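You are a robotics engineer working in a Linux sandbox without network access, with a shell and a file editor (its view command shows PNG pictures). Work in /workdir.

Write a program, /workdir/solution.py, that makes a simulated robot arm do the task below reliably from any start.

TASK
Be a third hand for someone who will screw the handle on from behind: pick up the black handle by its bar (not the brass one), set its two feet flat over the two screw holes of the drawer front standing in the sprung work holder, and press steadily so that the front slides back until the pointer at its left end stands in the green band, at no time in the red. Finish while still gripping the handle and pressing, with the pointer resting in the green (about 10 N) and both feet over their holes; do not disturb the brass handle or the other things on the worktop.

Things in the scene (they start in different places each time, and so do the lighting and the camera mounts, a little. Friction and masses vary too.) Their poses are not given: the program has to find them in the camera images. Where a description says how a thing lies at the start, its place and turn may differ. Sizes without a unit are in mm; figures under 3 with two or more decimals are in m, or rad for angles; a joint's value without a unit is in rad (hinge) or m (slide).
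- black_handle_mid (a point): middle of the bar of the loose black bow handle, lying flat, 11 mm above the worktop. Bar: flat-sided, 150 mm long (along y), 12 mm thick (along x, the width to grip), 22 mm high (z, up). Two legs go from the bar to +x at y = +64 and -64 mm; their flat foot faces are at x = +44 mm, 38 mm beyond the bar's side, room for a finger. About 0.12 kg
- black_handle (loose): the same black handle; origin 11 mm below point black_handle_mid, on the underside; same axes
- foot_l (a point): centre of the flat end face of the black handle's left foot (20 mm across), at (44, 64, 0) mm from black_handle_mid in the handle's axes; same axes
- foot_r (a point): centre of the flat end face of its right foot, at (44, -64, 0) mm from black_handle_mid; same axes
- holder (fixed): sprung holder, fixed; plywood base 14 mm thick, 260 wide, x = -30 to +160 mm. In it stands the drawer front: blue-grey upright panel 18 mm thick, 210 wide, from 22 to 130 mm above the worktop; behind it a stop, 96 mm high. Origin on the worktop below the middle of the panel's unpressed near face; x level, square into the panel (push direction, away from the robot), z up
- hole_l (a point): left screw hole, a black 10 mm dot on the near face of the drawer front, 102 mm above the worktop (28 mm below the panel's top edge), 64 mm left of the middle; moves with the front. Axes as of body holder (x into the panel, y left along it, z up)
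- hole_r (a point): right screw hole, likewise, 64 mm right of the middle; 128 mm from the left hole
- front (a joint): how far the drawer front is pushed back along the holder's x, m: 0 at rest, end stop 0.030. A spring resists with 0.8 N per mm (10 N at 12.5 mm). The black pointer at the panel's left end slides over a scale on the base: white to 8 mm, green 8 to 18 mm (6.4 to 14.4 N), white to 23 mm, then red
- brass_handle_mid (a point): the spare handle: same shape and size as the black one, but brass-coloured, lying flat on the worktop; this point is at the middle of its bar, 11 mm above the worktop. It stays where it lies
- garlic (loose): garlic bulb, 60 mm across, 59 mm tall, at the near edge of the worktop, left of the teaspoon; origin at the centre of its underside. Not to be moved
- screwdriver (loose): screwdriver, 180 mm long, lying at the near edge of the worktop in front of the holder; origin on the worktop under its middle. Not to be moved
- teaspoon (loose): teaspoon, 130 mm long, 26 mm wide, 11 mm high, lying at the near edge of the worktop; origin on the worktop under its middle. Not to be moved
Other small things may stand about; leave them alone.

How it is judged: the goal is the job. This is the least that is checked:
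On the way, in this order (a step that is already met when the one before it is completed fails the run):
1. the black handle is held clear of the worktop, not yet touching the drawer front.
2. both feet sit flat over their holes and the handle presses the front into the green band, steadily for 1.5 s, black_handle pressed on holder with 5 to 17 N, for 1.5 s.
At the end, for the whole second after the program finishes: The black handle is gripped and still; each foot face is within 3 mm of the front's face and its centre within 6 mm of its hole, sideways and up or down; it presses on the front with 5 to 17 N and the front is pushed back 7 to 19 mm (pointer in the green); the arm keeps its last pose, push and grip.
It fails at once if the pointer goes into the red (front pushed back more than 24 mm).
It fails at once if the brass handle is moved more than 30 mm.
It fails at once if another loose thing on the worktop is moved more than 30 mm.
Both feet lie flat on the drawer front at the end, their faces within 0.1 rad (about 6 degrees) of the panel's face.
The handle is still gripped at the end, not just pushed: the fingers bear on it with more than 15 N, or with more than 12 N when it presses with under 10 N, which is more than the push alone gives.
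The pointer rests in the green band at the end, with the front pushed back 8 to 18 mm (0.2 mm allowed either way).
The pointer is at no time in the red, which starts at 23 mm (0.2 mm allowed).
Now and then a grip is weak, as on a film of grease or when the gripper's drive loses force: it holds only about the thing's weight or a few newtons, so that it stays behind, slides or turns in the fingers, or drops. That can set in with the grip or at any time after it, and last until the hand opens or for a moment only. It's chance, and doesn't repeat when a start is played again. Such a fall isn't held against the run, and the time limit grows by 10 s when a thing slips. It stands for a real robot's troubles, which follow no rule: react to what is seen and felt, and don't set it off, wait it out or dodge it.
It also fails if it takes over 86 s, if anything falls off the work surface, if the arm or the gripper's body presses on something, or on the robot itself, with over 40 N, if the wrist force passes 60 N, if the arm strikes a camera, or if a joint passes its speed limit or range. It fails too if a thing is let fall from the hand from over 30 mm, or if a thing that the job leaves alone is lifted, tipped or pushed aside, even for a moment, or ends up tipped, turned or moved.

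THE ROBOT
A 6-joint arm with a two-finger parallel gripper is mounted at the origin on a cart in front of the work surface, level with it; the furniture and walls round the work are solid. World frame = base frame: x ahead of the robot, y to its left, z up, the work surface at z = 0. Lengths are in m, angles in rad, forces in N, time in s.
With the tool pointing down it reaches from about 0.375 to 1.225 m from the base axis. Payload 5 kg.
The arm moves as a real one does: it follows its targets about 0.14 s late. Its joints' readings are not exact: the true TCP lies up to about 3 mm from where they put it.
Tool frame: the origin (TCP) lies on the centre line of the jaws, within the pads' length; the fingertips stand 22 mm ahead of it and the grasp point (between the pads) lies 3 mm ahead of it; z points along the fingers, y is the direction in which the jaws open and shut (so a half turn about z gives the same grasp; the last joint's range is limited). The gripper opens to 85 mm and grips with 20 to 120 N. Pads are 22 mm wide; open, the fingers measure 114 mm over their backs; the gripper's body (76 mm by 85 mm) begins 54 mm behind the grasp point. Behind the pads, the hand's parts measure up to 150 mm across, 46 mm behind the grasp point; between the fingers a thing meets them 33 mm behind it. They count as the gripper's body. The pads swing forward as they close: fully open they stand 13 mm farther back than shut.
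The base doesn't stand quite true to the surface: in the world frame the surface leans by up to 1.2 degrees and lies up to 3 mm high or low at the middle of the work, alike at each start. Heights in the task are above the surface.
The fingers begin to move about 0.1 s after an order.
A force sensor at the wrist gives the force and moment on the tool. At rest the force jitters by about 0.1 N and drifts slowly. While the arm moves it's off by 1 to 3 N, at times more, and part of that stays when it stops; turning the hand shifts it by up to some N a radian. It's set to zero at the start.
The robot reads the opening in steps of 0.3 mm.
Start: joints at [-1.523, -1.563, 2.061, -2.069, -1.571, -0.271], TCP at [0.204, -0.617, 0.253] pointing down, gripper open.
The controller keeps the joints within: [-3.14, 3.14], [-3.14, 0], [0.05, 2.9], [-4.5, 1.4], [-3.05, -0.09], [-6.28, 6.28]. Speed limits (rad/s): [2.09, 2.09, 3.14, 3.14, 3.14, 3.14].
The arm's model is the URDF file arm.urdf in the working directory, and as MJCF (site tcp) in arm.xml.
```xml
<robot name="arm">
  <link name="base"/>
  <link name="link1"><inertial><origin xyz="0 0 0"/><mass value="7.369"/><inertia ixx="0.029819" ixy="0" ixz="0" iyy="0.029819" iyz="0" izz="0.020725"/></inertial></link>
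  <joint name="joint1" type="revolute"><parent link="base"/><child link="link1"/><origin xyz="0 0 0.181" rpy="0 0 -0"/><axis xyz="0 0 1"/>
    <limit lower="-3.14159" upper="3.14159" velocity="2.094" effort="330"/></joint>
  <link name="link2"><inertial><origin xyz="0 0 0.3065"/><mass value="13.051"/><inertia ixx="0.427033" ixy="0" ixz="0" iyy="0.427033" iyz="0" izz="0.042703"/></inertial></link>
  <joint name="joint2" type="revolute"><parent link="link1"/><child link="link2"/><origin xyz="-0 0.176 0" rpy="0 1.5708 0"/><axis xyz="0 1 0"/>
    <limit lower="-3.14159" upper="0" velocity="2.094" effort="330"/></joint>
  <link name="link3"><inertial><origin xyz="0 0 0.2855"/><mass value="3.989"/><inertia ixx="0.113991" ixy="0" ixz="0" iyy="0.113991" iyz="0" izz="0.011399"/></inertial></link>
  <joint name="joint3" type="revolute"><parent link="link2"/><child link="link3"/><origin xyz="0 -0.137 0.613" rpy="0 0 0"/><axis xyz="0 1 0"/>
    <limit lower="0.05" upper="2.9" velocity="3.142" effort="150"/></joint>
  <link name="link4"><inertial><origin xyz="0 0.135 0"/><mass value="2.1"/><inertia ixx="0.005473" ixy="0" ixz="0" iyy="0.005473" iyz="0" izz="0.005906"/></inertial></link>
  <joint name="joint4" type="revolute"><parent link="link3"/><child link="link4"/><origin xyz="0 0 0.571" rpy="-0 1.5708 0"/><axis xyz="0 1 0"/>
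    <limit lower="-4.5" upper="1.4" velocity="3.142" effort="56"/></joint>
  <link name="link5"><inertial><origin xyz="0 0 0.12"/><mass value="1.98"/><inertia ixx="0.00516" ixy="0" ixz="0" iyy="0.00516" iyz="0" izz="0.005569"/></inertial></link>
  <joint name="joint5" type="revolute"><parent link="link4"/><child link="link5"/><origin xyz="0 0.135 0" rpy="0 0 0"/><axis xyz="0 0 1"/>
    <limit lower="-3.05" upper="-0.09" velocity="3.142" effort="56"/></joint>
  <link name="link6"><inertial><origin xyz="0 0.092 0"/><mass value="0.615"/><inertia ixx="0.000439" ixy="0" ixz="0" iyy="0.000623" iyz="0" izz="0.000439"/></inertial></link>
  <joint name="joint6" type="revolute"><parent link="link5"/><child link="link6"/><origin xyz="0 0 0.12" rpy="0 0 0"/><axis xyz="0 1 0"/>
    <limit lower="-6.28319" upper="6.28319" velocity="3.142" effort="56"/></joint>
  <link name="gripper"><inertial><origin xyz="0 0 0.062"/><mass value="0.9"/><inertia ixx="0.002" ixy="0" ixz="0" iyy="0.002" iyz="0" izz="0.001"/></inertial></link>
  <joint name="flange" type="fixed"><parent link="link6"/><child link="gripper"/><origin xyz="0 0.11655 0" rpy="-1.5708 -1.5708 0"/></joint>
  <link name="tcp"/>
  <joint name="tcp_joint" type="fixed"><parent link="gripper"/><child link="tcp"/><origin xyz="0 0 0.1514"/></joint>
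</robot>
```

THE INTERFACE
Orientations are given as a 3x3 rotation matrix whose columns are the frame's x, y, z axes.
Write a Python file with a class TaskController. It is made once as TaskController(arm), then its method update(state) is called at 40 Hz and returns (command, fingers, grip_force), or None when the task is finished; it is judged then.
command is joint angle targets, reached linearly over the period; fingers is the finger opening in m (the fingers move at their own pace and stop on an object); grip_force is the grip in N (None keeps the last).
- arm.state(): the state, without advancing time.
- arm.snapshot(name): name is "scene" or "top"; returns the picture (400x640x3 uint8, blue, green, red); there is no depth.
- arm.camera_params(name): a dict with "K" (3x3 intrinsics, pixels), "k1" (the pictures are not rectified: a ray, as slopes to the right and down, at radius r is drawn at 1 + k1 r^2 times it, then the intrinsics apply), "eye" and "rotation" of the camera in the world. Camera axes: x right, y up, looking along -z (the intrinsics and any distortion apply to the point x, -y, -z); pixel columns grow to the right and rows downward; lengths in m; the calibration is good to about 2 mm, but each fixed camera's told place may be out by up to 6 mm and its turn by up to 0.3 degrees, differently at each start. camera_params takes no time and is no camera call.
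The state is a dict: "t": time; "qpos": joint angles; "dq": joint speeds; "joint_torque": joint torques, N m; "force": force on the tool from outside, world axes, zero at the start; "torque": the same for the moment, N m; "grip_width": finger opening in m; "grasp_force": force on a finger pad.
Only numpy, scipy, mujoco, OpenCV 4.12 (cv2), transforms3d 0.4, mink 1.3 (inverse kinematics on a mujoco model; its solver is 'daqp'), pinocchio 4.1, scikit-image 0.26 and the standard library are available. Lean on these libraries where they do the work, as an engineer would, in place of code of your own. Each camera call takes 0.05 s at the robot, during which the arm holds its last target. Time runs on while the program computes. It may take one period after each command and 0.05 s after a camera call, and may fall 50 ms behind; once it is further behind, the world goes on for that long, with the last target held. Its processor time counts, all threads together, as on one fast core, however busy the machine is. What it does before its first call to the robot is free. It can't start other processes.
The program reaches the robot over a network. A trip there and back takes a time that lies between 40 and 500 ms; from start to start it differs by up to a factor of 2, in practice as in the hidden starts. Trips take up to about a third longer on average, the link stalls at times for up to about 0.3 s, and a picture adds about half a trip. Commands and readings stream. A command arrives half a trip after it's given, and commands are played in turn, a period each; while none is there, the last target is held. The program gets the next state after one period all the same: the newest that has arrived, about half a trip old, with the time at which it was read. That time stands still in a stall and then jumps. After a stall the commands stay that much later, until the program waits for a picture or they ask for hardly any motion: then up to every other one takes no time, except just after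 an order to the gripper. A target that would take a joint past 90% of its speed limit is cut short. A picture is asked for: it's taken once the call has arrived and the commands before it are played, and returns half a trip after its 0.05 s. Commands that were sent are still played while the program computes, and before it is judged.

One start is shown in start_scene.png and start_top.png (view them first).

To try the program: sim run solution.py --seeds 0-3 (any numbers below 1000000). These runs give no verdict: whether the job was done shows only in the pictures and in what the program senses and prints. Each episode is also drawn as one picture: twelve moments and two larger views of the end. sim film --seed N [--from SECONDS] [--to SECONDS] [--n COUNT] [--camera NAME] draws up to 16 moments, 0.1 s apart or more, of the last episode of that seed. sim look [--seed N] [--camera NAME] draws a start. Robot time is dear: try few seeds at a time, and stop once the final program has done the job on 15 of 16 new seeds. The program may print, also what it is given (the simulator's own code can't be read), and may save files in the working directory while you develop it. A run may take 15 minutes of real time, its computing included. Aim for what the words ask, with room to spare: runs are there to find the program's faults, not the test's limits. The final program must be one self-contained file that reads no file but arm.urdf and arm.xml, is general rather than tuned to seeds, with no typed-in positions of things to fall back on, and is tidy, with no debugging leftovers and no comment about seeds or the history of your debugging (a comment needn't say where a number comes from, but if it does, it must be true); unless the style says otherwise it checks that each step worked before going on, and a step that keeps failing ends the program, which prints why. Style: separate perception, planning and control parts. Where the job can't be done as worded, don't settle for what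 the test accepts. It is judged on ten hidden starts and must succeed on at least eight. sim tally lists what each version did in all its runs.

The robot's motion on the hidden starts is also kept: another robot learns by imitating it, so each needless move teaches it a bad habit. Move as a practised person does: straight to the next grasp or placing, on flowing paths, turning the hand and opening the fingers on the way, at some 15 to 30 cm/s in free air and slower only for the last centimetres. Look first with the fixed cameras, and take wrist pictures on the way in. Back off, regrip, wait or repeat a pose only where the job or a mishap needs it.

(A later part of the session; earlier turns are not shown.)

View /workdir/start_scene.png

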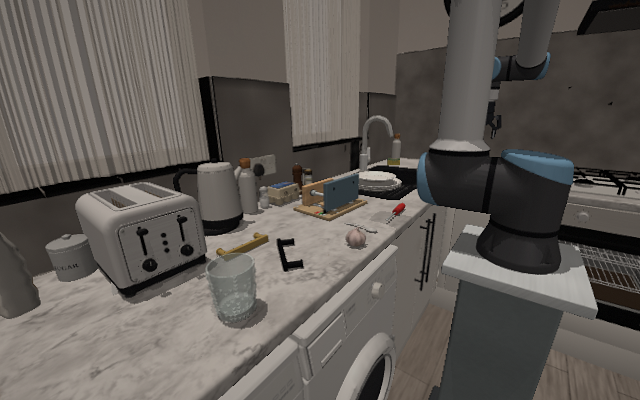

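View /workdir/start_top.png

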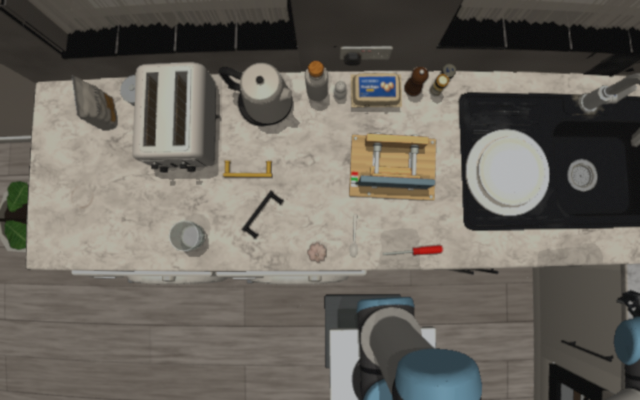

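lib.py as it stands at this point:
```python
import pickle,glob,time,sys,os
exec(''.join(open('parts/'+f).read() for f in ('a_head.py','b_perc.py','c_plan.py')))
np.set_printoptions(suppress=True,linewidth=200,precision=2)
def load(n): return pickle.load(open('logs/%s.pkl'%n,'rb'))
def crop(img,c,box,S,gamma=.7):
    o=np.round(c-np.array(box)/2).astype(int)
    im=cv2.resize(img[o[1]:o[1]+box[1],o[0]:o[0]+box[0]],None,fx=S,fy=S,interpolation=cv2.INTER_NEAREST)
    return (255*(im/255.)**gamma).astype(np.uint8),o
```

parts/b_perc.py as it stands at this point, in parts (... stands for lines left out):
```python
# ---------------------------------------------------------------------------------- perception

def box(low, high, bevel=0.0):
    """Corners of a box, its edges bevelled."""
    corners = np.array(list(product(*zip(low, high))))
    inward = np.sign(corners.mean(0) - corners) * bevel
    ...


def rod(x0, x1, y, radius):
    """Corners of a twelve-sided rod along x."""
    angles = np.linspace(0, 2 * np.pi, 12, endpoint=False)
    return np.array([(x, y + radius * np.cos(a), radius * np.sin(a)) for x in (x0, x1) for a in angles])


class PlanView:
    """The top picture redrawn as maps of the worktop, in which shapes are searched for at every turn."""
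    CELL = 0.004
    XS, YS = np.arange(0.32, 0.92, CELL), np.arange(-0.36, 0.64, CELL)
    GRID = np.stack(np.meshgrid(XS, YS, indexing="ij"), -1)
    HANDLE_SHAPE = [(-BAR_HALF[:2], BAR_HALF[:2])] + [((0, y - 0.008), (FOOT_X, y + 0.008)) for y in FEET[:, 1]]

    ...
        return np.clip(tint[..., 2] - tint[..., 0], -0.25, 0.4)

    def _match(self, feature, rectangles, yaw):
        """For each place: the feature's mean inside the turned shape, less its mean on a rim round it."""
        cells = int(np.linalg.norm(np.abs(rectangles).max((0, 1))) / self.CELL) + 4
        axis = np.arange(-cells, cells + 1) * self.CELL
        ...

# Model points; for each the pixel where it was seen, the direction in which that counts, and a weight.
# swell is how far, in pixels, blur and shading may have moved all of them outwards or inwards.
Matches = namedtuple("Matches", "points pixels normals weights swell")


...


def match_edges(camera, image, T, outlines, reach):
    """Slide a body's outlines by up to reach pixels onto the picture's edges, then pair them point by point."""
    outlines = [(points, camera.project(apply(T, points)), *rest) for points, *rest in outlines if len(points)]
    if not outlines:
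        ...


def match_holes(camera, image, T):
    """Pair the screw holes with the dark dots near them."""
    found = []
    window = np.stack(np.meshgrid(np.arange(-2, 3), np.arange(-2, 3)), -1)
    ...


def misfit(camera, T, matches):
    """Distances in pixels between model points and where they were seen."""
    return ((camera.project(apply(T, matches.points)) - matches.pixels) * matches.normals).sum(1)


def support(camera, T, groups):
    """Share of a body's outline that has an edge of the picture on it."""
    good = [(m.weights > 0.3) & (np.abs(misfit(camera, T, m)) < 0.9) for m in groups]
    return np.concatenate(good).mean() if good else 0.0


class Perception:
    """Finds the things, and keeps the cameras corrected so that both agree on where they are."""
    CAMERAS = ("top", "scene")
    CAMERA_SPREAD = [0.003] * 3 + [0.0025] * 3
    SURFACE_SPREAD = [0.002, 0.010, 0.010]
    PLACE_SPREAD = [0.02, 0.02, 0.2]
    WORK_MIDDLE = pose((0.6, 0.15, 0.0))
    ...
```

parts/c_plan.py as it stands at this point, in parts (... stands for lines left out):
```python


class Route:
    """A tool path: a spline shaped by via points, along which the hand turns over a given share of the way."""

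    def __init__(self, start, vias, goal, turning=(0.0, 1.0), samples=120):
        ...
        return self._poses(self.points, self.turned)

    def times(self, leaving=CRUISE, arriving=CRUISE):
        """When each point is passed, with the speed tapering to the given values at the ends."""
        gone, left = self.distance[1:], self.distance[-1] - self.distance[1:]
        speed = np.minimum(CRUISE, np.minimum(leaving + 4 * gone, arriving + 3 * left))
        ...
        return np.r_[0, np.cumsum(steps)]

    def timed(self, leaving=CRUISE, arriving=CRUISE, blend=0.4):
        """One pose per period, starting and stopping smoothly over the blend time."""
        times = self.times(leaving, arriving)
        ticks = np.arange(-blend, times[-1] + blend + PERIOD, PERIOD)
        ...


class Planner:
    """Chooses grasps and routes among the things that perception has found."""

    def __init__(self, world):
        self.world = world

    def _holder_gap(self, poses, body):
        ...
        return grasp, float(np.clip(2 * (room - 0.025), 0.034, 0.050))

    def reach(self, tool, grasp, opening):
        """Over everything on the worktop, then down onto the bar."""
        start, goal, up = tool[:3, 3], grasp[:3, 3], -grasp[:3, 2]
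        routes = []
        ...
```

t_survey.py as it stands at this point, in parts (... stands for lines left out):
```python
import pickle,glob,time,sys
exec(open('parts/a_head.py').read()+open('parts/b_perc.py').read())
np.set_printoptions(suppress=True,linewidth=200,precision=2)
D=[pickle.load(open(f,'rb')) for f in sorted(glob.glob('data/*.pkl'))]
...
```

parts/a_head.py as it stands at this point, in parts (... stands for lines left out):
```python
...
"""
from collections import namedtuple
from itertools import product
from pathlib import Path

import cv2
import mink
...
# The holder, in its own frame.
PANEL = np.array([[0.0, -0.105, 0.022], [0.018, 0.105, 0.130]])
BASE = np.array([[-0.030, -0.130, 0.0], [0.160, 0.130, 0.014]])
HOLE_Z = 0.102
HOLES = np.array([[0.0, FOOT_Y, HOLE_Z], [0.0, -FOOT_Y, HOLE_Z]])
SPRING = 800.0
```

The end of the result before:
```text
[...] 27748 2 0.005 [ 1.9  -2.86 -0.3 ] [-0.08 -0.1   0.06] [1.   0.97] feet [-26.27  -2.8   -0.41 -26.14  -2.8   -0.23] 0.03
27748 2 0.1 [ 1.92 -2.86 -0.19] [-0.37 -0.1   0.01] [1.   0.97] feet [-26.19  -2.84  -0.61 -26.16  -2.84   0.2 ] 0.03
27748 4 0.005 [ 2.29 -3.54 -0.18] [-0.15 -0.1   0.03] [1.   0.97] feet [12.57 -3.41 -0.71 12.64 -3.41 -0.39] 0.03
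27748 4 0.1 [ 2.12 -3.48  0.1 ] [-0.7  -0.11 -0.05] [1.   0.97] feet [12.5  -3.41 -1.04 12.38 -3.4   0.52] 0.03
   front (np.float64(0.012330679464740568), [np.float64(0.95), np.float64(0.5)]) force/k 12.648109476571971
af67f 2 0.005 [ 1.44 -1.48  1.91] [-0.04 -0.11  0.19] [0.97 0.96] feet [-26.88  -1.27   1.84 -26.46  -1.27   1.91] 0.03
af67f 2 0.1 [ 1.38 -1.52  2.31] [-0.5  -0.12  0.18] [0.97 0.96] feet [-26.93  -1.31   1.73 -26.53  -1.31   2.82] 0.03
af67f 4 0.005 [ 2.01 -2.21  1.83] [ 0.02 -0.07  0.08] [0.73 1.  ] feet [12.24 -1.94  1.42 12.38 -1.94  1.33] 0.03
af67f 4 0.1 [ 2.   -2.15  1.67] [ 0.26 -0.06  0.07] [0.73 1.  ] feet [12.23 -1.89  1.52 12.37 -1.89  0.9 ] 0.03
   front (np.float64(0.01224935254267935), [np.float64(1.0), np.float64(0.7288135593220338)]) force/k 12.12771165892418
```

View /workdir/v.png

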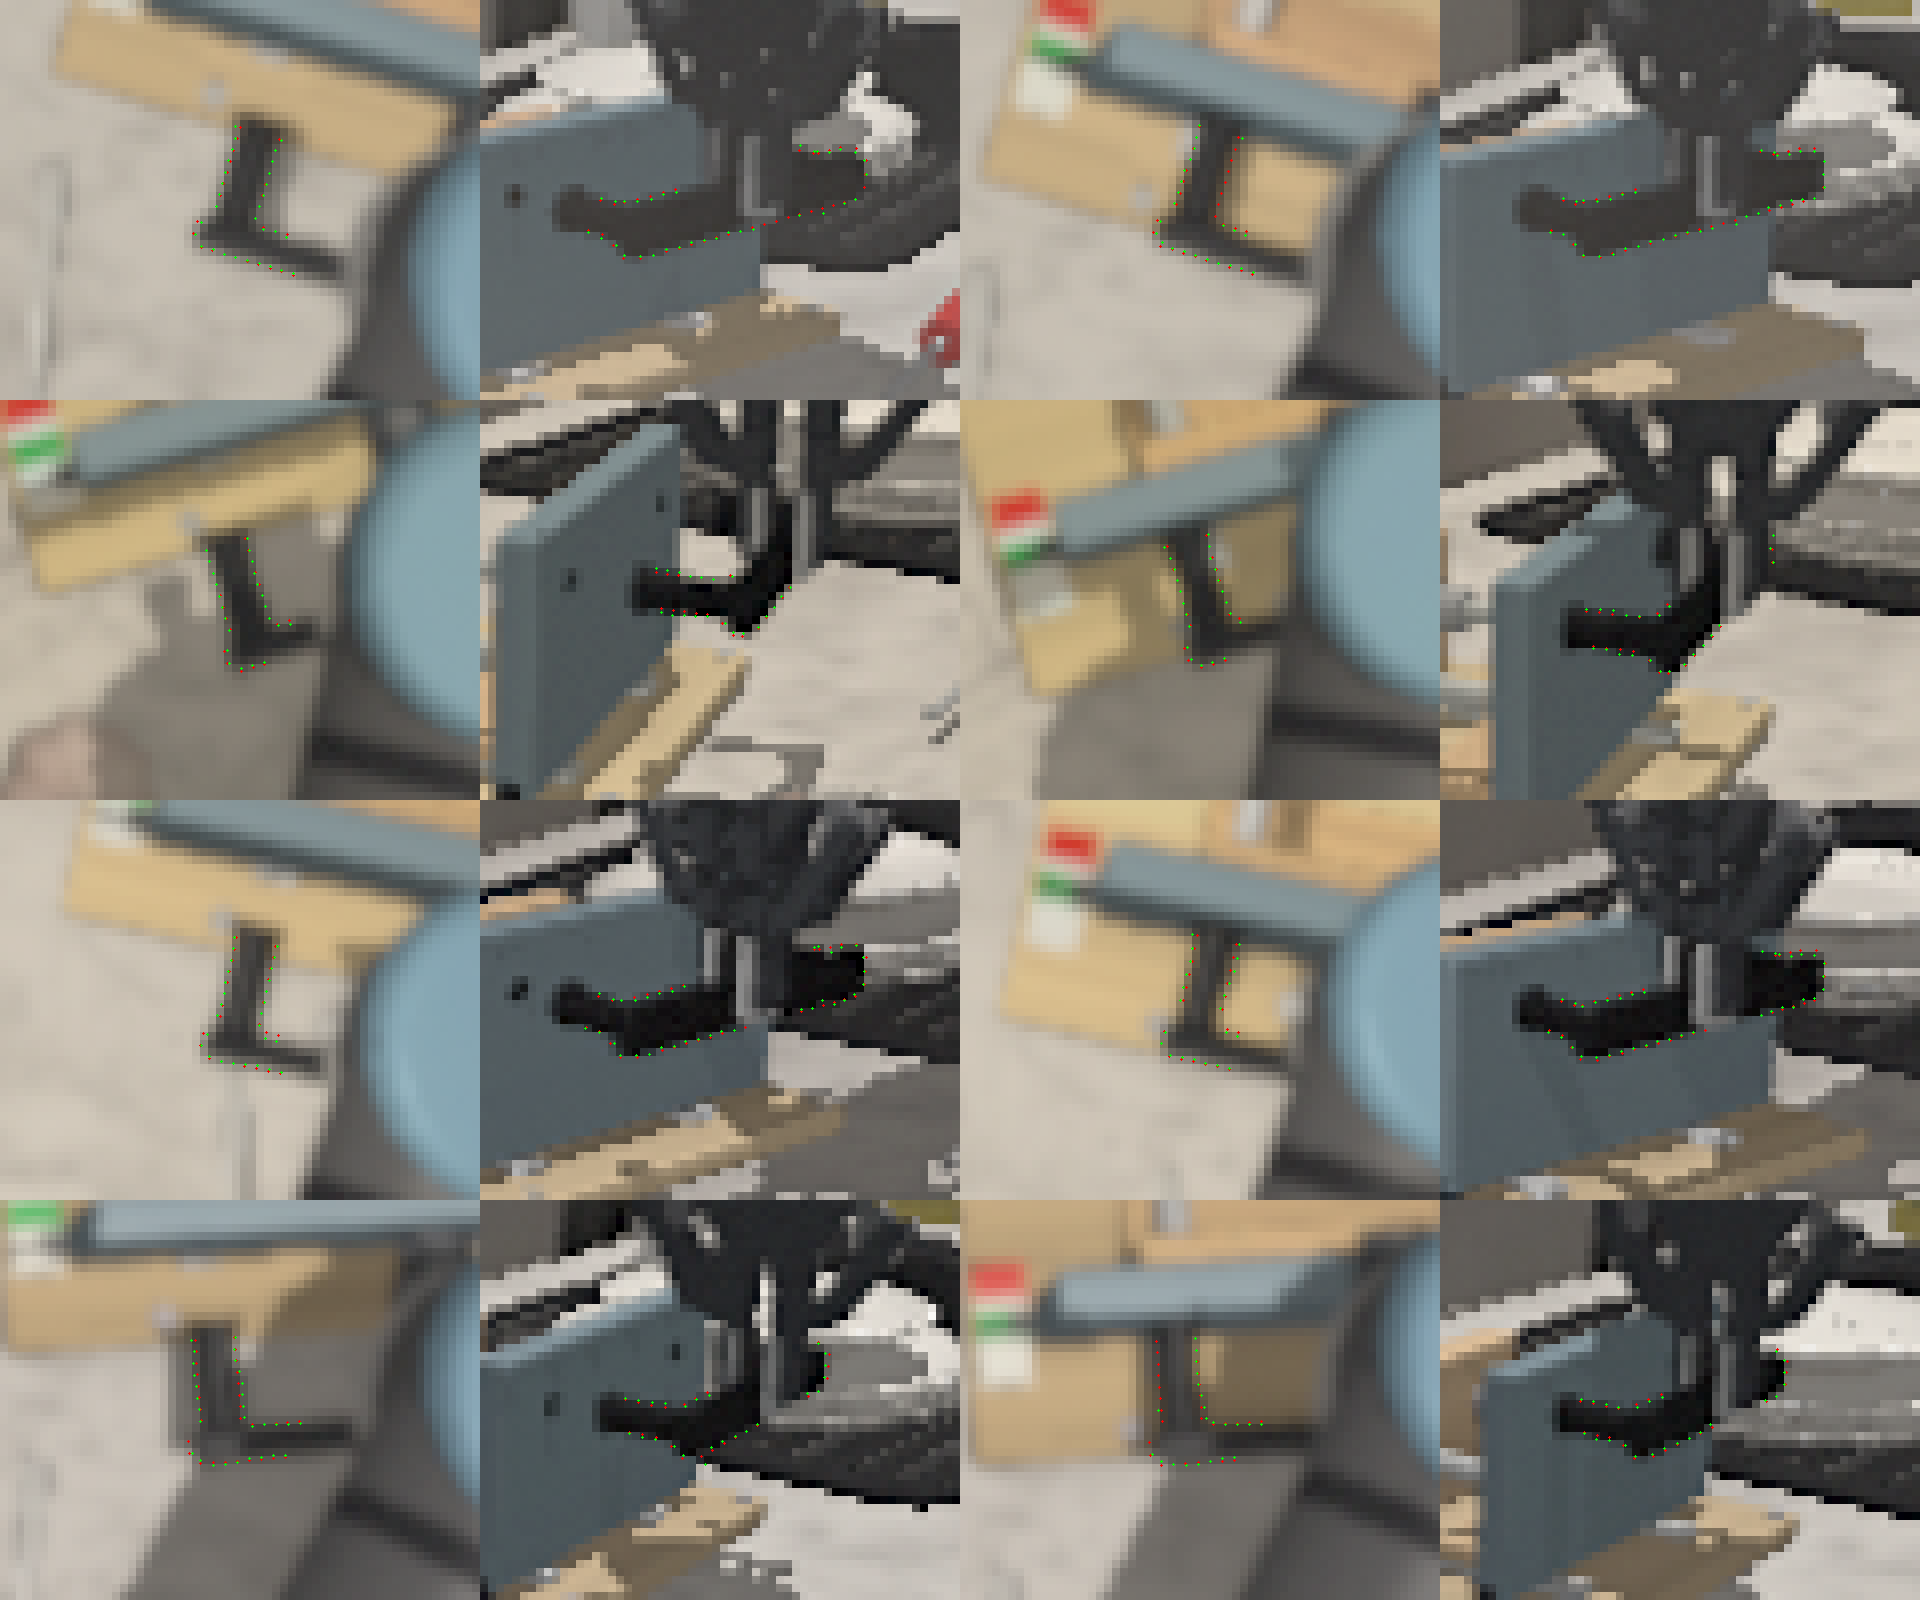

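```bash
cd /workdir; cat > parts/b_perc.py <<'E'

# ---------------------------------------------------------------------------------- perception

def box(low, high, bevel=0.0):
    """Corners of a box, its edges bevelled."""
    corners = np.array(list(product(*zip(low, high))))
    inward = np.sign(corners.mean(0) - corners) * bevel
    return np.unique(np.vstack([corners + inward * across for across in 1 - np.eye(3)]), axis=0)


def rod(x0, x1, y, radius):
    """Corners of a twelve-sided rod along x."""
    angles = np.linspace(0, 2 * np.pi, 12, endpoint=False)
    return np.array([(x, y + radius * np.cos(a), radius * np.sin(a)) for x in (x0, x1) for a in angles])


# Convex parts, each given by its corners.
HANDLE_PARTS = ([box(-BAR_HALF, BAR_HALF, 0.001)] +
                [rod(BAR_HALF[0], FOOT_X - 0.004, y, LEG_RADIUS) for y in FEET[:, 1]] +
                [rod(FOOT_X - 0.004, FOOT_X, y, FOOT_RADIUS) for y in FEET[:, 1]])
PANEL_PART, BASE_PART, STOP_PART = box(*PANEL, 0.002), box(*BASE, 0.002), box(*STOP)

# The mix of blue, green and red that rises from a thing to its surroundings; ANY stands for any change of colour.
DARK, YELLOW, ANY = np.float32([0.33, 0.33, 0.33]), np.float32([1.0, -0.4, -0.6]), None

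# Model points on an outline, with its outward directions in the picture.
Outline = namedtuple("Outline", "points normals contrast")
# Model points; for each the pixel where it was seen, the direction in which that counts, and a weight.
# swell is how far, in pixels, blur and shading may have moved all of them outwards or inwards.
Matches = namedtuple("Matches", "points pixels normals weights swell")


class Camera:
    def __init__(self, K, k1, frame):
        self.K, self.k1, self.frame = K, k1, frame

    @classmethod
    def from_params(cls, params):
        frame = np.eye(4)
        frame[:3, :3], frame[:3, 3] = params["rotation"], params["eye"]
        return cls(np.asarray(params["K"]), params["k1"], frame)

    def nudged(self, error):
        return Camera(self.K, self.k1, self.frame @ pose(error[:3], error[3:]))

    def project(self, points):
        local = (points - self.frame[:3, 3]) @ self.frame[:3, :3]
        slopes = local[..., :2] / local[..., 2:] * (-1, 1)
        stretch = 1 + self.k1 * (slopes ** 2).sum(-1, keepdims=True)
        return slopes * stretch * np.diag(self.K)[:2] + self.K[:2, 2]


def sample(image, pixels):
    return cv2.remap(image, pixels.astype(np.float32), None, cv2.INTER_LINEAR, borderMode=cv2.BORDER_REPLICATE)


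class PlanView:
    """The top picture redrawn as maps of the worktop, in which shapes are searched for at every turn.

    Each search returns a score and the best (x, y, yaw).
    """
    CELL = 0.004
    GRID = np.stack(np.meshgrid(np.arange(0.32, 0.92, CELL), np.arange(-0.36, 0.64, CELL), indexing="ij"), -1)
    HANDLE_SHAPE = [(-BAR_HALF[:2], BAR_HALF[:2])] + [((0, y - 0.008), (FOOT_X, y + 0.008)) for y in FEET[:, 1]]

    def __init__(self, camera, image):
        self.camera, self.image = camera, np.log(image + 10.0)
        self.worktop = np.median(self._map(0.0), axis=(0, 1))

    def _map(self, height):
        points = np.dstack([self.GRID, np.full(self.GRID.shape[:2], height)])
        return sample(self.image, self.camera.project(points))

    def _yellowness(self, height):
        tint = self._map(height) - self.worktop
        return np.clip(tint[..., 2] - tint[..., 0], -0.25, 0.4)

    def _match(self, feature, rectangles, yaw):
        """For each place: the feature's mean inside the turned shape, less its mean on a rim round it."""
        cells = int(np.linalg.norm(np.abs(rectangles).max((0, 1))) / self.CELL) + 4
        axis = np.arange(-cells, cells + 1) * self.CELL
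        local = np.stack(np.meshgrid(axis, axis, indexing="ij"), -1) @ flat_pose(0, 0, yaw)[:2, :2]
        gap = np.min([np.maximum(low - local, local - high).max(-1) for low, high in rectangles], axis=0)
        inside, rim = gap < 0, (gap > 0.002) & (gap < 0.012)
        return cv2.filter2D(feature, -1, (inside / inside.sum() - rim / rim.sum()).astype(np.float32))

    def _best(self, score_at, degrees):
        yaws = np.radians(degrees)
        scores = np.array([score_at(yaw) for yaw in yaws])
        k, i, j = np.unravel_index(scores.argmax(), scores.shape)
        return scores[k, i, j], np.array([*self.GRID[i, j], yaws[k]])

    def holder(self):
        """A blue panel on a yellow base."""
        blue, wood = -self._yellowness(PANEL[1, 2]), self._yellowness(BASE[1, 2])
        return self._best(lambda yaw: np.minimum(self._match(blue, [PANEL[:, :2]], yaw),
                                                 2 * self._match(wood, [BASE[:, :2]], yaw)), range(-42, 43, 3))

    def black_handle(self):
        dark = -self._map(BAR_HALF[2])[..., 2]
        return self._best(lambda yaw: self._match(dark, self.HANDLE_SHAPE, yaw), range(0, 360, 6))

    def brass_handle(self):
        yellow = self._yellowness(BAR_HALF[2])
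        return self._best(lambda yaw: self._match(yellow, self.HANDLE_SHAPE, yaw), range(0, 360, 8))


def hull_of(camera, corners):
    """A convex part's silhouette: which corners lie on it, their pixels, and the length and normal of each side."""
    pixels = camera.project(corners)
    order = cv2.convexHull(pixels.astype(np.float32), returnPoints=False).ravel()
    sides = pixels[np.roll(order, -1)] - pixels[order]
    lengths = np.linalg.norm(sides, axis=1)
    return order, pixels[order], lengths, sides[:, ::-1] * (1, -1) / lengths[:, None]


def part_outline(camera, T, part, blockers):
    """Evenly spaced points and normals on a part's silhouette, where no blocker covers or touches it."""
    order, _, lengths, normals = hull_of(camera, apply(T, part))
    ends = np.cumsum(lengths)
    along = np.arange(0.75, ends[-1], 1.5)
    side = np.searchsorted(ends, along)
    share = ((ends[side] - along) / lengths[side])[:, None]
    points, normals = share * part[order[side]] + (1 - share) * part[np.roll(order, -1)[side]], normals[side]
    outside = camera.project(apply(T, points)) + normals
    clear = np.ones(len(points), bool)
    for blocker in blockers:
        _, hull, _, outward = hull_of(camera, blocker)
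        clear &= ((outside[:, None] - hull) * outward).sum(-1).max(1) > 0.7
    return points[clear], normals[clear]


def handle_outlines(camera, T, contrast, blockers=()):
    placed = [apply(T, part) for part in HANDLE_PARTS]
    pieces = [part_outline(camera, T, part, [*placed[:k], *placed[k + 1:], *blockers])
              for k, part in enumerate(HANDLE_PARTS)]
    return [Outline(*map(np.vstack, zip(*pieces)), contrast)]


def holder_outlines(camera, T):
    return [Outline(*part_outline(camera, T, PANEL_PART, []), ANY),
            Outline(*part_outline(camera, T, BASE_PART, [apply(T, PANEL_PART), apply(T, STOP_PART)]), YELLOW)]


def edge_strength(image, spots, outline):
    """How sharply the colour changes across an outline, at a row of spots for each of its points."""
    across = 0.6 * outline.normals[:, None]
    step = sample(image, spots + across) - sample(image, spots - across)
    return np.linalg.norm(step, axis=-1) / np.sqrt(3) if outline.contrast is ANY else step @ outline.contrast


def match_edges(camera, image, T, outlines, reach):
    """Slide a body's outlines by up to reach pixels onto the picture's edges, then pair them point by point."""
    drawn = [(outline, camera.project(apply(T, outline.points))) for outline in outlines if len(outline.points)]
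    shifts = np.array(list(product(np.linspace(-reach, reach, 2 * reach + 1), repeat=2)))
    score = sum(np.tanh(edge_strength(image, pixels[:, None] + shifts, outline) / 40).sum(0)
                for outline, pixels in drawn)
    offsets = np.arange(-1.5, 1.51, 0.125)
    found = []
    for outline, pixels in drawn:
        spots = (pixels + shifts[score.argmax()])[:, None] + offsets[:, None] * outline.normals[:, None]
        strength = gaussian_filter1d(edge_strength(image, spots, outline), 2.5, mode="nearest")
        peak = strength.argmax(1)
        weights = np.clip(strength.max(1) / 12 - 0.25, 0, 1) * (peak > 0) * (peak < len(offsets) - 1)
        found.append(Matches(outline.points, spots[np.arange(len(peak)), peak], outline.normals, weights, 0.3))
    return found


def match_holes(camera, image, T):
    """Pair the screw holes with the dark dots near them."""
    found = []
    window = np.stack(np.meshgrid(np.arange(-2, 3), np.arange(-2, 3)), -1)
    for hole in HOLES:
        pixels = np.round(camera.project(apply(T, hole))).astype(int) + window
        grey = sample(image, pixels).mean(-1)
        dark = np.clip(0.92 - grey / (np.median(grey) + 1e-6), 0, None)
        if dark.max() > 0.12:
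            centre = (pixels * dark[..., None]).sum((0, 1)) / dark.sum()
            found.append(Matches(np.array([hole] * 2), np.array([centre] * 2), np.eye(2), np.full(2, 3.0), 0.0))
    return found


def misfit(camera, T, matches):
    """Distances in pixels between model points and where they were seen."""
    return ((camera.project(apply(T, matches.points)) - matches.pixels) * matches.normals).sum(1)


def support(camera, T, groups):
    """Share of a body's outline that has an edge of the picture on it."""
    good = [(m.weights > 0.3) & (np.abs(misfit(camera, T, m)) < 0.9) for m in groups]
    return np.concatenate(good).mean() if good else 0.0


def adjust(layout, find_matches, spread, reaches):
    """Fit unknowns, which lie about zero with the given spread, to the pictures: one Gauss-Newton step per reach.

    layout(x) lists views as (camera, body pose); find_matches(views, reach) lists the groups of matches in each.
    Returns the unknowns and the support in each view.
    """
    def residuals(scaled):
        views, terms = layout(scaled * spread), [scaled]
        for k, m, weights in weighted:
            miss = misfit(*views[k], m)
            swollen = m.swell * (weights ** 2 @ miss) / (1 + m.swell ** 2 * (weights @ weights))
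            terms += [weights * (miss - swollen * m.swell), [swollen]]
        return np.concatenate(terms)

    fitted = np.zeros(len(spread))
    for reach in reaches:
        start = layout(fitted * spread)
        groups = find_matches(start, reach)
        weighted = [(k, m, m.weights / 0.7 / np.sqrt(1 + (misfit(*start[k], m) / (0.8 + reach)) ** 4))
                    for k, in_view in enumerate(groups) for m in in_view]
        jacobian = approx_fprime(fitted, residuals, 1e-4).reshape(-1, len(spread))
        fitted = fitted - np.linalg.lstsq(jacobian, residuals(fitted), rcond=None)[0]
    return fitted * spread, [support(*view, in_view) for view, in_view in zip(layout(fitted * spread), groups)]


def lift_darks(images):
    """Favour the edges of black things over the edges of their shadows."""
    return [60 * np.log1p(image / 30) for image in images]


class Perception:
    """Finds the things, and keeps the cameras corrected so that both agree on where they are.

    Pictures come in pairs, in the order of CAMERAS. Blockers are convex parts that may hide what is looked for.
    """
    CAMERAS = ("top", "scene")
    CAMERA_SPREAD = [0.003] * 3 + [0.0025] * 3
    SURFACE_SPREAD = [0.002, 0.010, 0.010]
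    PLACE_SPREAD = [0.02, 0.02, 0.2]
    SURFACE_PIVOT = pose((*PlanView.GRID.mean((0, 1)), 0.0))

    def __init__(self, params):
        self.cameras = [Camera.from_params(params[name]) for name in self.CAMERAS]
        self.surface = self.holder = self.black = self.brass = None

    def survey(self, images):
        """Fit the worktop's plane, the holder, both handles and the cameras' errors. Returns what was not found."""
        plan = PlanView(self.cameras[0], images[0])
        scores, places = zip(plan.holder(), plan.black_handle(), plan.brass_handle())

        def unpack(x):
            cameras = [camera.nudged(error) for camera, error in zip(self.cameras, x[:12].reshape(2, 6))]
            surface = self.SURFACE_PIVOT @ pose((0, 0, x[12]), (x[13], x[14], 0)) @ inverse(self.SURFACE_PIVOT)
            bodies = [surface @ flat_pose(*(place + shift), z)
                      for place, shift, z in zip(places, x[15:].reshape(3, 3), (0, BAR_HALF[2], BAR_HALF[2]))]
            return cameras, bodies, surface

        def find_matches(views, reach):
            found = []
            for image, (camera, holder), (_, black), (_, brass) in zip(images, views[0::3], views[1::3], views[2::3]):
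                holes = match_holes(camera, image, holder) if image is images[1] and reach == 0 else []
                found += [match_edges(camera, image, holder, holder_outlines(camera, holder), reach) + holes,
                          match_edges(camera, image, black, handle_outlines(camera, black, DARK), reach),
                          match_edges(camera, image, brass, handle_outlines(camera, brass, YELLOW), reach)]
            return found

        spread = np.array(self.CAMERA_SPREAD * 2 + self.SURFACE_SPREAD + self.PLACE_SPREAD * 3)
        x, supports = adjust(lambda x: list(product(*unpack(x)[:2])), find_matches, spread, (7, 3, 1, 0, 0))
        missing = [name for name, score, from_top in zip(("holder", "black handle", "brass handle"), scores, supports)
                   if score < 0.12 or from_top < 0.4]
        if not missing:
            self.cameras, (self.holder, self.black, self.brass), self.surface = unpack(x)
        return missing

    def _fit(self, images, expected, outlines, spread, reaches):
        """One body's shift and turn from its expected pose, and the support in each picture."""
        def layout(x):
            return list(product(self.cameras, [expected @ pose(x[:3], x[3:])]))

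        def find_matches(views, reach):
            return [match_edges(camera, image, T, outlines(camera, T), reach)
                    for image, (camera, T) in zip(images, views)]

        x, supports = adjust(layout, find_matches, np.array(spread), reaches)
        return pose(x[:3], x[3:]), supports

    def _fit_black(self, images, expected, blockers, spread):
        return self._fit(lift_darks(images), expected, lambda camera, T: handle_outlines(camera, T, DARK, blockers),
                         spread, (6, 2, 0, 0, 0))

    def held_handle(self, images, expected, blockers):
        """Pose of the handle in the fingers, or None if it is not seen near where it should be."""
        offset, supports = self._fit_black(images, expected, blockers, [0.005, 0.010, 0.002, 0.020, 0.010, 0.006])
        return expected @ offset if min(supports) > 0.4 else None

    def front_travel(self, images, expected, blockers):
        """How far the drawer front is pushed back, or None if it is not seen."""
        offset, supports = self._fit(images, self.holder @ pose((expected, 0, 0)),
                                     lambda camera, T: [Outline(*part_outline(camera, T, PANEL_PART, blockers), ANY)],
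                                     [0.01, 0, 0, 0, 0, 0], (3, 1, 0))
        return expected + offset[0, 3] if max(supports) > 0.6 else None

    def find_fallen(self, images, blockers):
        """Find the black handle again, flat or propped on something. Returns whether it was found."""
        score, place = PlanView(self.cameras[0], images[0]).black_handle()
        flat = self.surface @ flat_pose(*place, BAR_HALF[2])
        props = [pose(), pose((0, 0, 0.002), (0, -0.3, 0)), pose((0, 0, 0.012), (0, 0.3, 0)),
                 pose((0, 0, 0.008), (0.12, 0, 0)), pose((0, 0, 0.008), (-0.12, 0, 0))]
        fits = [self._fit_black(images, flat @ prop, blockers, [0.01, 0.01, 0.004, 0.08, 0.12, 0.1]) for prop in props]
        best = int(np.argmax([sum(supports) for _, supports in fits]))
        offset, supports = fits[best]
        if score < 0.25 or supports[0] < 0.55:
            return False
        local = inverse(self.surface) @ flat @ props[best] @ offset
        if local[2, 2] > np.cos(0.08) and local[2, 3] < BAR_HALF[2] + 0.003:
            local = flat_pose(*local[:2, 3], yaw_of(local), BAR_HALF[2])
        self.black = self.surface @ local
        return True
E
cat > parts/c_plan.py <<'E'


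# ------------------------------------------------------------------------------------ planning

CRUISE, TURN_RATE = 0.28, 1.7
NEAREST_REACH = 0.38
FINGERTIP = 0.022
GRIP_HEIGHT = 0.016     # of the TCP above the bar's middle, which keeps the fingertips 5 mm off the worktop
STANDOFF = 0.028        # of the feet from the panel while they are lined up

HANDLE_POINTS = np.array([(x, y, z) for z in (-0.011, 0.011) for x, y in
                          [*product([-0.006], np.linspace(-0.075, 0.075, 7)),
                           *product((0.02, FOOT_X), (-0.074, -0.054, 0.054, 0.074))]])


def hand_parts(opening):
    """Corners of the fingers, the knuckles and the gripper's body, in the tool frame."""
    finger, knuckle = opening / 2 + 0.012, 0.063 + 0.012 * opening / 0.085
    return [box((-0.011, -finger, -0.03), (0.011, finger, FINGERTIP)),
            box((-0.015, -knuckle, -0.07), (0.015, knuckle, -0.04)),
            box((-0.038, -0.043, -0.15), (0.038, 0.043, -0.05))]


class Kinematics:
    def __init__(self):
        self.config = mink.Configuration(mujoco.MjModel.from_xml_path("arm.xml"))
        self.task = mink.FrameTask("tcp", "site", position_cost=1.0, orientation_cost=0.5)

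    def tool(self, q):
        self.config.update(q)
        return self.config.get_transform_frame_to_world("tcp", "site").as_matrix()

    def joints(self, tool, near):
        self.config.update(near)
        self.task.set_target(mink.SE3.from_matrix(tool))
        for _ in range(2):
            self.config.integrate_inplace(mink.solve_ik(self.config, [self.task], 1.0, "daqp", damping=1e-8), 1.0)
        return self.config.q

    def solids(self, q, opening):
        """Convex parts that enclose the hand and the wrist."""
        tool = self.tool(q)
        ball = box((-0.05,) * 3, (0.05,) * 3, 0.03)
        spine = [apply(tool, (0, 0, -0.15))] + [self.config.data.body(f"link{n}").xpos for n in (6, 5, 4)]
        return ([apply(tool, part) for part in hand_parts(opening)] +
                [np.vstack([a + ball, b + ball]) for a, b in zip(spine, spine[1:])])


def ease(u):
    u = np.clip(u, 0, 1)
    return u * u * (3 - 2 * u)


class Route:
    """A tool path: a spline shaped by via points, along which the hand turns over a given share of the way."""

    def __init__(self, start, vias, goal, turning=(0.0, 1.0)):
        shape = np.array([start[:3, 3], *vias, goal[:3, 3]])
        degree = min(3, len(shape) - 1)
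        knots = np.r_[[0] * degree, np.linspace(0, 1, len(shape) - degree + 1), [1] * degree]
        self.start, self.points = start, BSpline(knots, shape, degree)(np.linspace(0, 1, 120))
        self.distance = np.r_[0, np.cumsum(np.linalg.norm(np.diff(self.points, axis=0), axis=1) + 1e-9)]
        self.turn = turn_of(goal @ inverse(start))
        self.turned = ease((self.distance / self.distance[-1] - turning[0]) / (turning[1] - turning[0]))

    def _poses(self, points, turned):
        poses = np.tile(self.start, (len(points), 1, 1))
        poses[:, :3, :3] = Rotation.from_rotvec(turned[:, None] * self.turn).as_matrix() @ self.start[:3, :3]
        poses[:, :3, 3] = points
        return poses

    def samples(self):
        return self._poses(self.points[::2], self.turned[::2])

    def times(self, leaving=CRUISE, arriving=CRUISE):
        """When each point is passed, with the speed tapering to the given values at the ends."""
        gone, left = self.distance[1:], self.distance[-1] - self.distance[1:]
        speed = np.minimum(CRUISE, np.minimum(leaving + 4 * gone, arriving + 3 * left))
        turning = np.diff(self.turned) * np.linalg.norm(self.turn) / TURN_RATE
        return np.r_[0, np.cumsum(np.maximum(np.diff(self.distance) / speed, turning))]

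    def timed(self, leaving=CRUISE, arriving=CRUISE, blend=0.4):
        """One pose per period, starting and stopping smoothly over the blend time."""
        times = self.times(leaving, arriving)
        ticks = np.arange(-blend, times[-1] + blend + PERIOD, PERIOD)
        window = np.hanning(round(blend / PERIOD) + 1)
        track = np.transpose([np.convolve(np.interp(ticks, times, column), window / window.sum(), "valid")
                              for column in np.c_[self.points, self.turned].T])
        return self._poses(track[1:, :3], track[1:, 3])


def box_distance(points, low, high):
    return np.linalg.norm(np.maximum(np.maximum(low - points, points - high), 0), axis=-1)


class Planner:
    """Chooses grasps and routes among the things that perception has found.

    in_hand is the handle's pose in the tool frame.
    """

    def __init__(self, world):
        self.world = world

    def _holder_gap(self, poses, body):
        """For each tool pose, the least distance from points carried by the tool to the holder's upright parts."""
        local = inverse(self.world.holder) @ poses
        points = body @ local[:, :3, :3].transpose(0, 2, 1) + local[:, None, :3, 3]
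        return np.minimum(box_distance(points, *PANEL), box_distance(points, (0, STOP[0, 1], 0), STOP[1])).min(1)

    def _quickest_clear(self, routes, body):
        """The quickest route that stays in reach and clear of the holder, or else the one that falls least short."""
        shortfalls = []
        routes = sorted(routes, key=lambda route: route.times()[-1])
        for route in routes:
            gaps, radii = self._holder_gap(route.samples(), body), np.linalg.norm(route.points[:, :2], axis=1)
            shortfalls.append(max(min(0.025, 0.85 * gaps[0], 0.85 * gaps[-1]) - gaps.min(),
                                  min(NEAREST_REACH, radii[0] - 0.002, radii[-1] - 0.002) - radii.min()))
            if shortfalls[-1] <= 0:
                break
        return routes[np.argmin(shortfalls)]

    def _opening(self, grasp):
        """As wide as is useful, but narrower when leaning or beside the brass handle or the holder."""
        narrow, wide = 0.032, 0.050
        if grasp[2, 2] > -0.99 or self._holder_gap(grasp[None], np.vstack(hand_parts(wide)))[0] < 0.015:
            return narrow
        brass = apply(inverse(grasp) @ self.world.brass, HANDLE_POINTS)
        room = np.abs(brass[np.abs(brass[:, 0]) < 0.03, 1]).min(initial=1.0)
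        return float(np.clip(2 * (room - 0.025), narrow, wide))

    def grasp(self, tool, last_joint):
        """Tool pose at the bar's middle, the opening to come with, and in_hand once the fingers have closed."""
        def effort(in_hand):
            grasp = self.world.black @ inverse(in_hand)
            first = turn_of(grasp @ inverse(tool))[2]
            second = turn_of(self.at_holes(in_hand, 0) @ inverse(grasp))[2]
            return abs(first) + 10 * max(0, abs(last_joint - first - second) - 4.0)

        in_hand = min((inverse(flat_pose(0, 0, side * np.pi / 2, GRIP_HEIGHT) @ pose(turn=(np.pi, 0, 0)))
                       for side in (1, -1)), key=effort)
        # Close to the holder the hand leans away from it, about the bar.
        leaning = np.array([self.world.black @ pose(turn=(0, lean, 0)) @ inverse(in_hand)
                            for lean in (0, -0.12, 0.12, -0.24, 0.24, -0.36, 0.36)])
        grasp = leaning[np.minimum(self._holder_gap(leaning, np.vstack(hand_parts(0.032))), 0.008).argmax()]
        return grasp, self._opening(grasp), in_hand

    def reach(self, tool, grasp, opening):
        """Over everything on the worktop, then down onto the bar."""
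        start, goal, back = tool[:3, 3], grasp[:3, 3], -grasp[:3, 2]
        routes = []
        for height, bow in product((0.14, 0.18, 0.22, 0.26), (0.0, 0.05, 0.10, 0.15)):
            middle = (start + goal) / 2
            middle[:2] *= 1 + bow / np.linalg.norm(middle[:2])
            middle[2] = max(start[2], goal[2] + height)
            routes.append(Route(tool, [middle, goal + 0.08 * back + (0, 0, height - 0.08), goal + 0.08 * back],
                                grasp, (0.0, 0.8)))
        return self._quickest_clear(routes, np.vstack(hand_parts(opening))).timed(arriving=0.05)

    def at_holes(self, in_hand, depth):
        """Tool pose that puts the feet in line with the holes, at a depth beyond the unpressed face."""
        return self.world.holder @ pose((depth - FOOT_X, 0, HOLE_Z)) @ inverse(in_hand)

    def carry(self, low, goal, in_hand):
        """Up from among the small things on the worktop, then round the panel's end to the goal."""
        start, (ahead, left, up) = low[:3, 3], self.world.holder[:3, :3].T
        climb = goal[2, 3] - start[2]
        routes = [Route(low, [start + 0.6 * (climb + 0.025 + rise) * up, start + (climb + 0.025 + rise) * up,
                              goal[:3, 3] - out * ahead + side * left + rise * up], goal, (0.2, turned_by))
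                  for rise, out, side, turned_by in
                  product((0.0, 0.04, 0.08, 0.12), (0.0, 0.03, 0.06), (0.0, 0.1, 0.2), (0.8, 1.0))]
        body = np.vstack(hand_parts(0.012) + [apply(in_hand, HANDLE_POINTS)])
        return self._quickest_clear(routes, body).timed(leaving=0.06, arriving=0.08)

    def press(self, tool, in_hand, depth):
        """Line the feet up before they touch, then push straight in."""
        vias = [self.at_holes(in_hand, d)[:3, 3] for d in (-0.7 * STANDOFF, -0.45 * STANDOFF, -0.2 * STANDOFF, 0)]
        return Route(tool, vias, self.at_holes(in_hand, depth), (0.0, 0.4)).timed(leaving=0.03, arriving=0.008)

    def trim(self, tool, in_hand, deeper, swing):
        """Push deeper, and swing about the upright through the middle between the feet."""
        feet = tool @ in_hand @ pose((FOOT_X, 0, 0))
        return self.straight(tool, feet @ pose((deeper, 0, 0), (0, 0, swing)) @ inverse(feet) @ tool, 0.008)

    def straight(self, tool, goal, speed):
        return Route(tool, [], goal).timed(speed, speed)

    def aside(self, tool, spot, distance):
        """Up and to the right of a spot, out of both cameras' view of it."""
        place = spot[:2] - (0, distance)
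        place *= max(1, (NEAREST_REACH + 0.05) / np.linalg.norm(place))
        goal = flat_pose(*place, yaw_of(tool), PANEL[1, 2] + 0.08) @ pose(turn=(np.pi, 0, 0))
        above = np.r_[tool[:2, 3], goal[2, 3]]
        return Route(tool, [(tool[:3, 3] + 2 * above) / 3, above], goal, (0.3, 1.0)).timed(leaving=0.1)
E
cat > parts/d_ctrl.py <<'E'


# ------------------------------------------------------------------------------------- control

GRIP, LIGHT_GRIP = 60.0, 20.0
PUSH = 10.2
GIVE = 0.00015          # how far the arm and the fingers yield per newton of push
KNOCK = 30.0
ATTEMPTS = 6


class Mishap(Exception):
    """The handle has to be gripped afresh; the message says why."""


class TaskController:
    """Runs the job as a generator that sets the targets and yields once per period."""

    def __init__(self, arm):
        self.arm = arm
        self.kinematics = Kinematics()
        self.world = Perception({name: arm.camera_params(name) for name in Perception.CAMERAS})
        self.planner = Planner(self.world)
        self.state = self.q = self.step = self.tool = None
        self.opening, self.grip = 0.085, GRIP
        self.grasp = self.grasp_opening = self.as_gripped = self.in_hand = None
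        self.unloaded = self.last_firm = None
        self.at_panel = False
        self.job = self._job()

    def update(self, state):
        self.state = state
        try:
            next(self.job)
        except StopIteration:
            return None
        except StepFailed as failure:
            print(f"Stopped: {failure}")
            return None
        return self.q, self.opening, self.grip

    # The job and its steps.

    def _job(self):
        self.q, self.step = np.array(self.state["qpos"]), np.zeros(6)
        self.tool = self.kinematics.tool(self.q)
        self._survey()
        approach = self._reach()
        for _ in range(ATTEMPTS):
            try:
                yield from approach
                yield from self._close_on_bar()
                yield from self._carry()
                yield from self._press()
                return
            except Mishap as mishap:
                print(f"{self.state['t']:.1f} s: {mishap}")
                spot = self._measured_tool()[:3, 3]
                yield from self._break_off()
                approach = self._set_down() if self._bar_in_fingers() else self._fetch(spot)
        raise StepFailed(f"no lasting grip on the handle in {ATTEMPTS} attempts")

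    def _survey(self):
        for _ in range(3):
            missing = self.world.survey(self._pictures())
            if not missing:
                return
        raise StepFailed("cannot find the " + " or the ".join(missing))

    def _reach(self):
        self.grasp, self.grasp_opening, self.as_gripped = self.planner.grasp(self.tool, self.q[5])
        self.opening = self.grasp_opening
        yield from self._follow(self.planner.reach(self.tool, self.grasp, self.opening), self._check_knock)

    def _close_on_bar(self):
        self.opening, self.grip, self.in_hand = 0.0, GRIP, self.as_gripped
        if not (yield from self._wait_for(lambda: self._firm() or self.state["grip_width"] < 0.004, 2.0)):
            raise Mishap("the grip is weak")
        if not self._firm():
            raise Mishap("the fingers closed on nothing")
        self.last_firm = self.state["t"]

    def _carry(self):
        goal = self.planner.at_holes(self.in_hand, -STANDOFF)
        yield from self._follow(self.planner.carry(self.tool, goal, self.in_hand), self._check_grip)

    def _press(self):
        for _ in range(3):
            yield from self._look_at_handle()
            self.unloaded, self.at_panel = self.state, True
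            depth = PUSH / SPRING + PUSH * GIVE
            yield from self._follow(self.planner.press(self.tool, self.in_hand, depth), self._check_push)
            if (yield from self._hold_in_green()):
                return
            print(f"{self.state['t']:.1f} s: the feet are off their holes; lining them up again")
            yield from self._back_off(self._check_grip)
        raise StepFailed("the feet do not stay over their holes")

    def _hold_in_green(self):
        """Trim the push until sight and feel both find it right, and hold it. False if the feet are off the holes."""
        for _ in range(5):
            images = yield from self._look_at_handle()
            since = self.state["t"]
            handle = self.tool_seen @ self.in_hand
            feet = apply(inverse(self.world.holder) @ handle, FEET) - HOLES
            miss = np.linalg.norm(feet[:, 1:], axis=1).max()
            if miss > 0.0035:
                return False
            push, lopsided = self._load()
            travel = self.world.front_travel(images, feet[:, 0].mean(),
                                             self._arm_solids() + [apply(handle, part) for part in HANDLE_PARTS])
            if travel is None:
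                raise StepFailed("cannot see how far the drawer front is pushed back")
            deeper = PUSH / SPRING - (travel + push / SPRING) / 2
            if abs(deeper) < 0.0015 and abs(lopsided) < 0.75:
                yield from self._wait_for(lambda: self.state["t"] > since + 1.6, 3.0, self._check_push)
                if abs(self._load()[0] - push) < 1.0:
                    print(f"Holding with {push:.1f} N, front at {1000 * travel:.1f} mm, "
                          f"feet within {1000 * miss:.1f} mm of their holes")
                    return True
            else:
                swing = 0.008 * lopsided if abs(lopsided) > 0.4 else 0.0
                trim = self.planner.trim(self.tool, self.in_hand, np.clip(deeper, -0.005, 0.005), swing)
                yield from self._follow(trim, self._check_push)
        raise StepFailed("the push does not settle in the green with both feet bearing")

    def _look_at_handle(self):
        """Measure how the handle sits in the hand, as the cameras that see the holder have it."""
        yield from self._wait(0.25, self._check_grip)
        images = self._pictures()
        self._check_grip()
        self.tool_seen = self._measured_tool()
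        seen = self.world.held_handle(images, self.tool_seen @ self.in_hand, self._arm_solids())
        if seen is None:
            raise Mishap("the handle is not seen where the fingers should hold it")
        self.in_hand = inverse(self.tool_seen) @ seen
        shift = inverse(self.as_gripped) @ self.in_hand
        if abs(shift[2, 3]) > 0.005 or abs(turn_of(shift)[0]) > 0.04:
            raise Mishap("the handle has slid or turned in the fingers")
        return images

    # Recovery.

    def _break_off(self):
        """Come to rest, clear of the drawer front."""
        for share in np.linspace(1, 0, 9)[1:]:
            self.q = self.q + share * self.step
            yield
        self.step, self.tool = np.zeros(6), self.kinematics.tool(self.q)
        if self.at_panel:
            yield from self._back_off()
        yield from self._wait_for(self._arrived, 1.5)

    def _back_off(self, check=None):
        local = inverse(self.world.holder) @ self.tool
        local[0, 3] = (inverse(self.world.holder) @ self.planner.at_holes(self.in_hand, -STANDOFF))[0, 3]
        yield from self._follow(self.planner.straight(self.tool, self.world.holder @ local, 0.03), check)
        self.at_panel = False

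    def _set_down(self):
        """Put the handle back where it was picked up, and open the fingers round its bar."""
        sag = max(0.0, -(inverse(self.as_gripped) @ self.in_hand)[2, 3])
        release = pose((0, 0, 0.006 + sag)) @ self.grasp
        if self.tool[2, 3] > release[2, 3]:
            poses = self.planner.carry(release, self.tool, self.in_hand)[::-1]
            yield from self._follow(poses[:-20], self._check_bar)
            self.grip = LIGHT_GRIP
            yield from self._follow(poses[-20:], self._check_bar)
        self.opening = self.grasp_opening
        if not (yield from self._wait_for(lambda: self.state["grip_width"] > self.opening - 0.006, 2.5)):
            raise StepFailed("the fingers do not open")
        yield from self._follow(self.planner.straight(self.tool, self.grasp, 0.03), self._check_knock)

    def _fetch(self, spot):
        """Find the handle that was lost near a spot, and reach for it."""
        self.opening = self.grasp_opening
        for distance in (0.2, 0.35):
            yield from self._follow(self.planner.aside(self.tool, spot, distance))
            yield from self._wait(0.25)
            if self.world.find_fallen(self._pictures(), self._arm_solids()):
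                yield from self._reach()
                return
        raise StepFailed("cannot find the handle lying anywhere it could be gripped")

    # Motion.

    def _follow(self, poses, check=None):
        for tool in poses:
            q = self.kinematics.joints(tool, self.q)
            self.q, self.step, self.tool = q, q - self.q, tool
            yield
            if check:
                check()

    def _wait_for(self, done, seconds, check=None):
        """Hold still until done() or for the given time. Returns whether it came about."""
        for _ in range(round(seconds / PERIOD)):
            if done():
                return True
            yield
            if check:
                check()
        return done()

    def _wait(self, seconds, check=None):
        yield from self._wait_for(lambda: False, seconds, check)

    # Senses.

    def _pictures(self):
        images = [self.arm.snapshot(name).astype(np.float32) for name in Perception.CAMERAS]
        self.state = self.arm.state()
        return images

    def _measured_tool(self):
        return self.kinematics.tool(self.state["qpos"])

    def _arm_solids(self):
        return self.kinematics.solids(self.state["qpos"], self.state["grip_width"])

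    def _arrived(self):
        return np.abs(self.state["qpos"] - self.q).max() < 0.005

    def _bar_in_fingers(self):
        return self.opening == 0 and 0.006 < self.state["grip_width"] < 0.018

    def _firm(self):
        return self._bar_in_fingers() and self.state["grasp_force"] > 0.6 * GRIP

    def _load(self):
        """The push on the front, and how lopsided it is: 1 with only the left foot bearing, -1 with only the right."""
        axes = self.world.holder[:3, :3]
        force = (self.state["force"] - self.unloaded["force"]) @ axes
        moment = (self.state["torque"] - self.unloaded["torque"]) @ axes
        return -force[0], (moment[2] - FOOT_X * force[1]) / (FOOT_Y * max(-force[0], 3.0))

    def _check_knock(self):
        if np.linalg.norm(self.state["force"]) > KNOCK:
            raise Mishap("the hand has run into something")

    def _check_bar(self):
        self._check_knock()
        if not self._bar_in_fingers():
            raise Mishap("the handle is out of the fingers")

    def _check_grip(self):
        self._check_bar()
        if self._firm():
            self.last_firm = self.state["t"]
        elif self.state["t"] > self.last_firm + 0.1:
            raise Mishap("the grip has gone weak")

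    def _check_push(self):
        self._check_grip()
        if self._load()[0] > 15.0:
            raise Mishap("the push is too hard")
E
python - <<'E'
h=open('parts/a_head.py').read()
h=h.replace("from pathlib import Path\n","").replace("HOLE_Z = 0.102","STOP = np.array([[0.120, -0.100, 0.014], [0.160, 0.100, 0.096]])    # with a margin all round\nHOLE_Z = 0.102").replace("    # with a margin all round","    # generous in plan")
open('parts/a_head.py','w').write(h)
E
cat > t_all.py <<'E'
from lib import *
from t_survey import draw
import lib
K=Kinematics(); V=[]
_adj=lib.adjust; last={}
def adj(layout,fm,spread,reaches):
    def f(v,r): g=fm(v,r); last['g']=g; return g
    x,s=_adj(layout,f,spread,reaches); last.update(x=x,s=np.array(s),v=layout(x)); return x,s
lib.adjust=adj
if __name__=='__main__':
  for n in sys.argv[1:]:
    L=load(n); P=Perception(L); im=[p[1].astype(np.float32) for p in L['pics']]
    print(n,P.survey(im[:2]),last['s'],'surf',last['x'][12]*1e3,np.degrees(last['x'][13:15]),'holder',P.holder[:2,3],'%.0f'%np.degrees(yaw_of(P.holder)),'black',P.black[:2,3],'%.0f'%np.degrees(yaw_of(P.black))); row=[]
    for j in range(2,len(im),2):
        _,_,i,tool,ih=L['pics'][j]; q=L['st'][min(i+3,len(L['st'])-1)]['qpos']
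        if j==2: ih0=ih
        E=K.tool(q)@ih0; T=P.held_handle(im[j:j+2],E,K.solids(q,.011)); x=last['x']
        print('    ',j,x[:3]*1e3,np.degrees(x[3:]),last['s'],'feet',(apply(inverse(P.holder)@E@pose(x[:3],x[3:]),FEET)-HOLES).ravel()*1e3)
        if j<6 and T is not None: row+=[draw(255*(im[j+k]/255)**.7,last['v'][k:k+1],last['g'][k:k+1],8,(60,50)) for k in (0,1)]
    if len(row)==4: V.append(np.hstack(row))
  cv2.imwrite('v.png',np.vstack(V[:4]))
E
OMP_NUM_THREADS=1 python t_all.py 6616f 2c8c2 27748 af67f
```

```text
6616f [] [0.99 0.99 0.97 0.77 0.84 0.99] surf -0.6621150465391474 [0.8  0.23] holder [ 0.49 -0.04] -17 black [0.59 0.25] 83
     2 [-0.68 -5.11 -0.05] [-0.04 -0.12  0.08] [0.92 0.87] feet [-29.16  -4.86  -0.16 -28.96  -4.86  -0.14]
     4 [-0.07 -5.65 -0.13] [-0.25 -0.09 -0.01] [0.92 0.96] feet [10.13 -5.41 -0.72 10.15 -5.41 -0.23]
2c8c2 [] [0.81 1.   0.94 0.8  0.91 0.99] surf -1.9752533183538101 [0.6  0.09] holder [0.52 0.09] 15 black [0.61 0.36] -168
     2 [ 0.82 -0.85 -0.63] [0.26 0.15 0.09] [0.94 0.95] feet [-27.35  -1.26  -0.55 -27.12  -1.25  -1.2 ]
     4 [ 1.42 -1.09  0.15] [-0.29 -0.03  0.03] [1.   0.95] feet [11.87 -1.5  -0.46 11.97 -1.5   0.14]
27748 [] [0.95 0.97 0.96 0.81 0.9  1.  ] surf -2.0614879639213477 [ 0.68 -0.  ] holder [ 0.52 -0.  ] -14 black [0.63 0.26] -96
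     2 [ 1.52 -2.62 -0.28] [-0.07 -0.09  0.07] [0.8  0.98] feet [-26.83  -2.82  -0.39 -26.61  -2.82  -0.3 ]
     4 [ 2.9  -3.48 -0.34] [-0.57 -0.02 -0.03] [0.79 0.94] feet [13.07 -3.65 -1.4  13.07 -3.64 -0.21]
af67f [] [1.   1.   0.93 0.65 0.98 0.94] surf -0.7665650392865814 [0.37 0.11] holder [ 0.53 -0.06] 3 black [0.58 0.28] -23
     2 [ 0.92 -1.38  1.53] [-0.13 -0.13  0.25] [0.92 0.97] feet [-27.18  -1.23   1.4  -26.62  -1.23   1.76]
     4 [ 1.8  -1.39  1.28] [ 0.37 -0.13  0.02] [0.79 0.97] feet [12.39 -1.29  1.37 12.41 -1.29  0.58]
```

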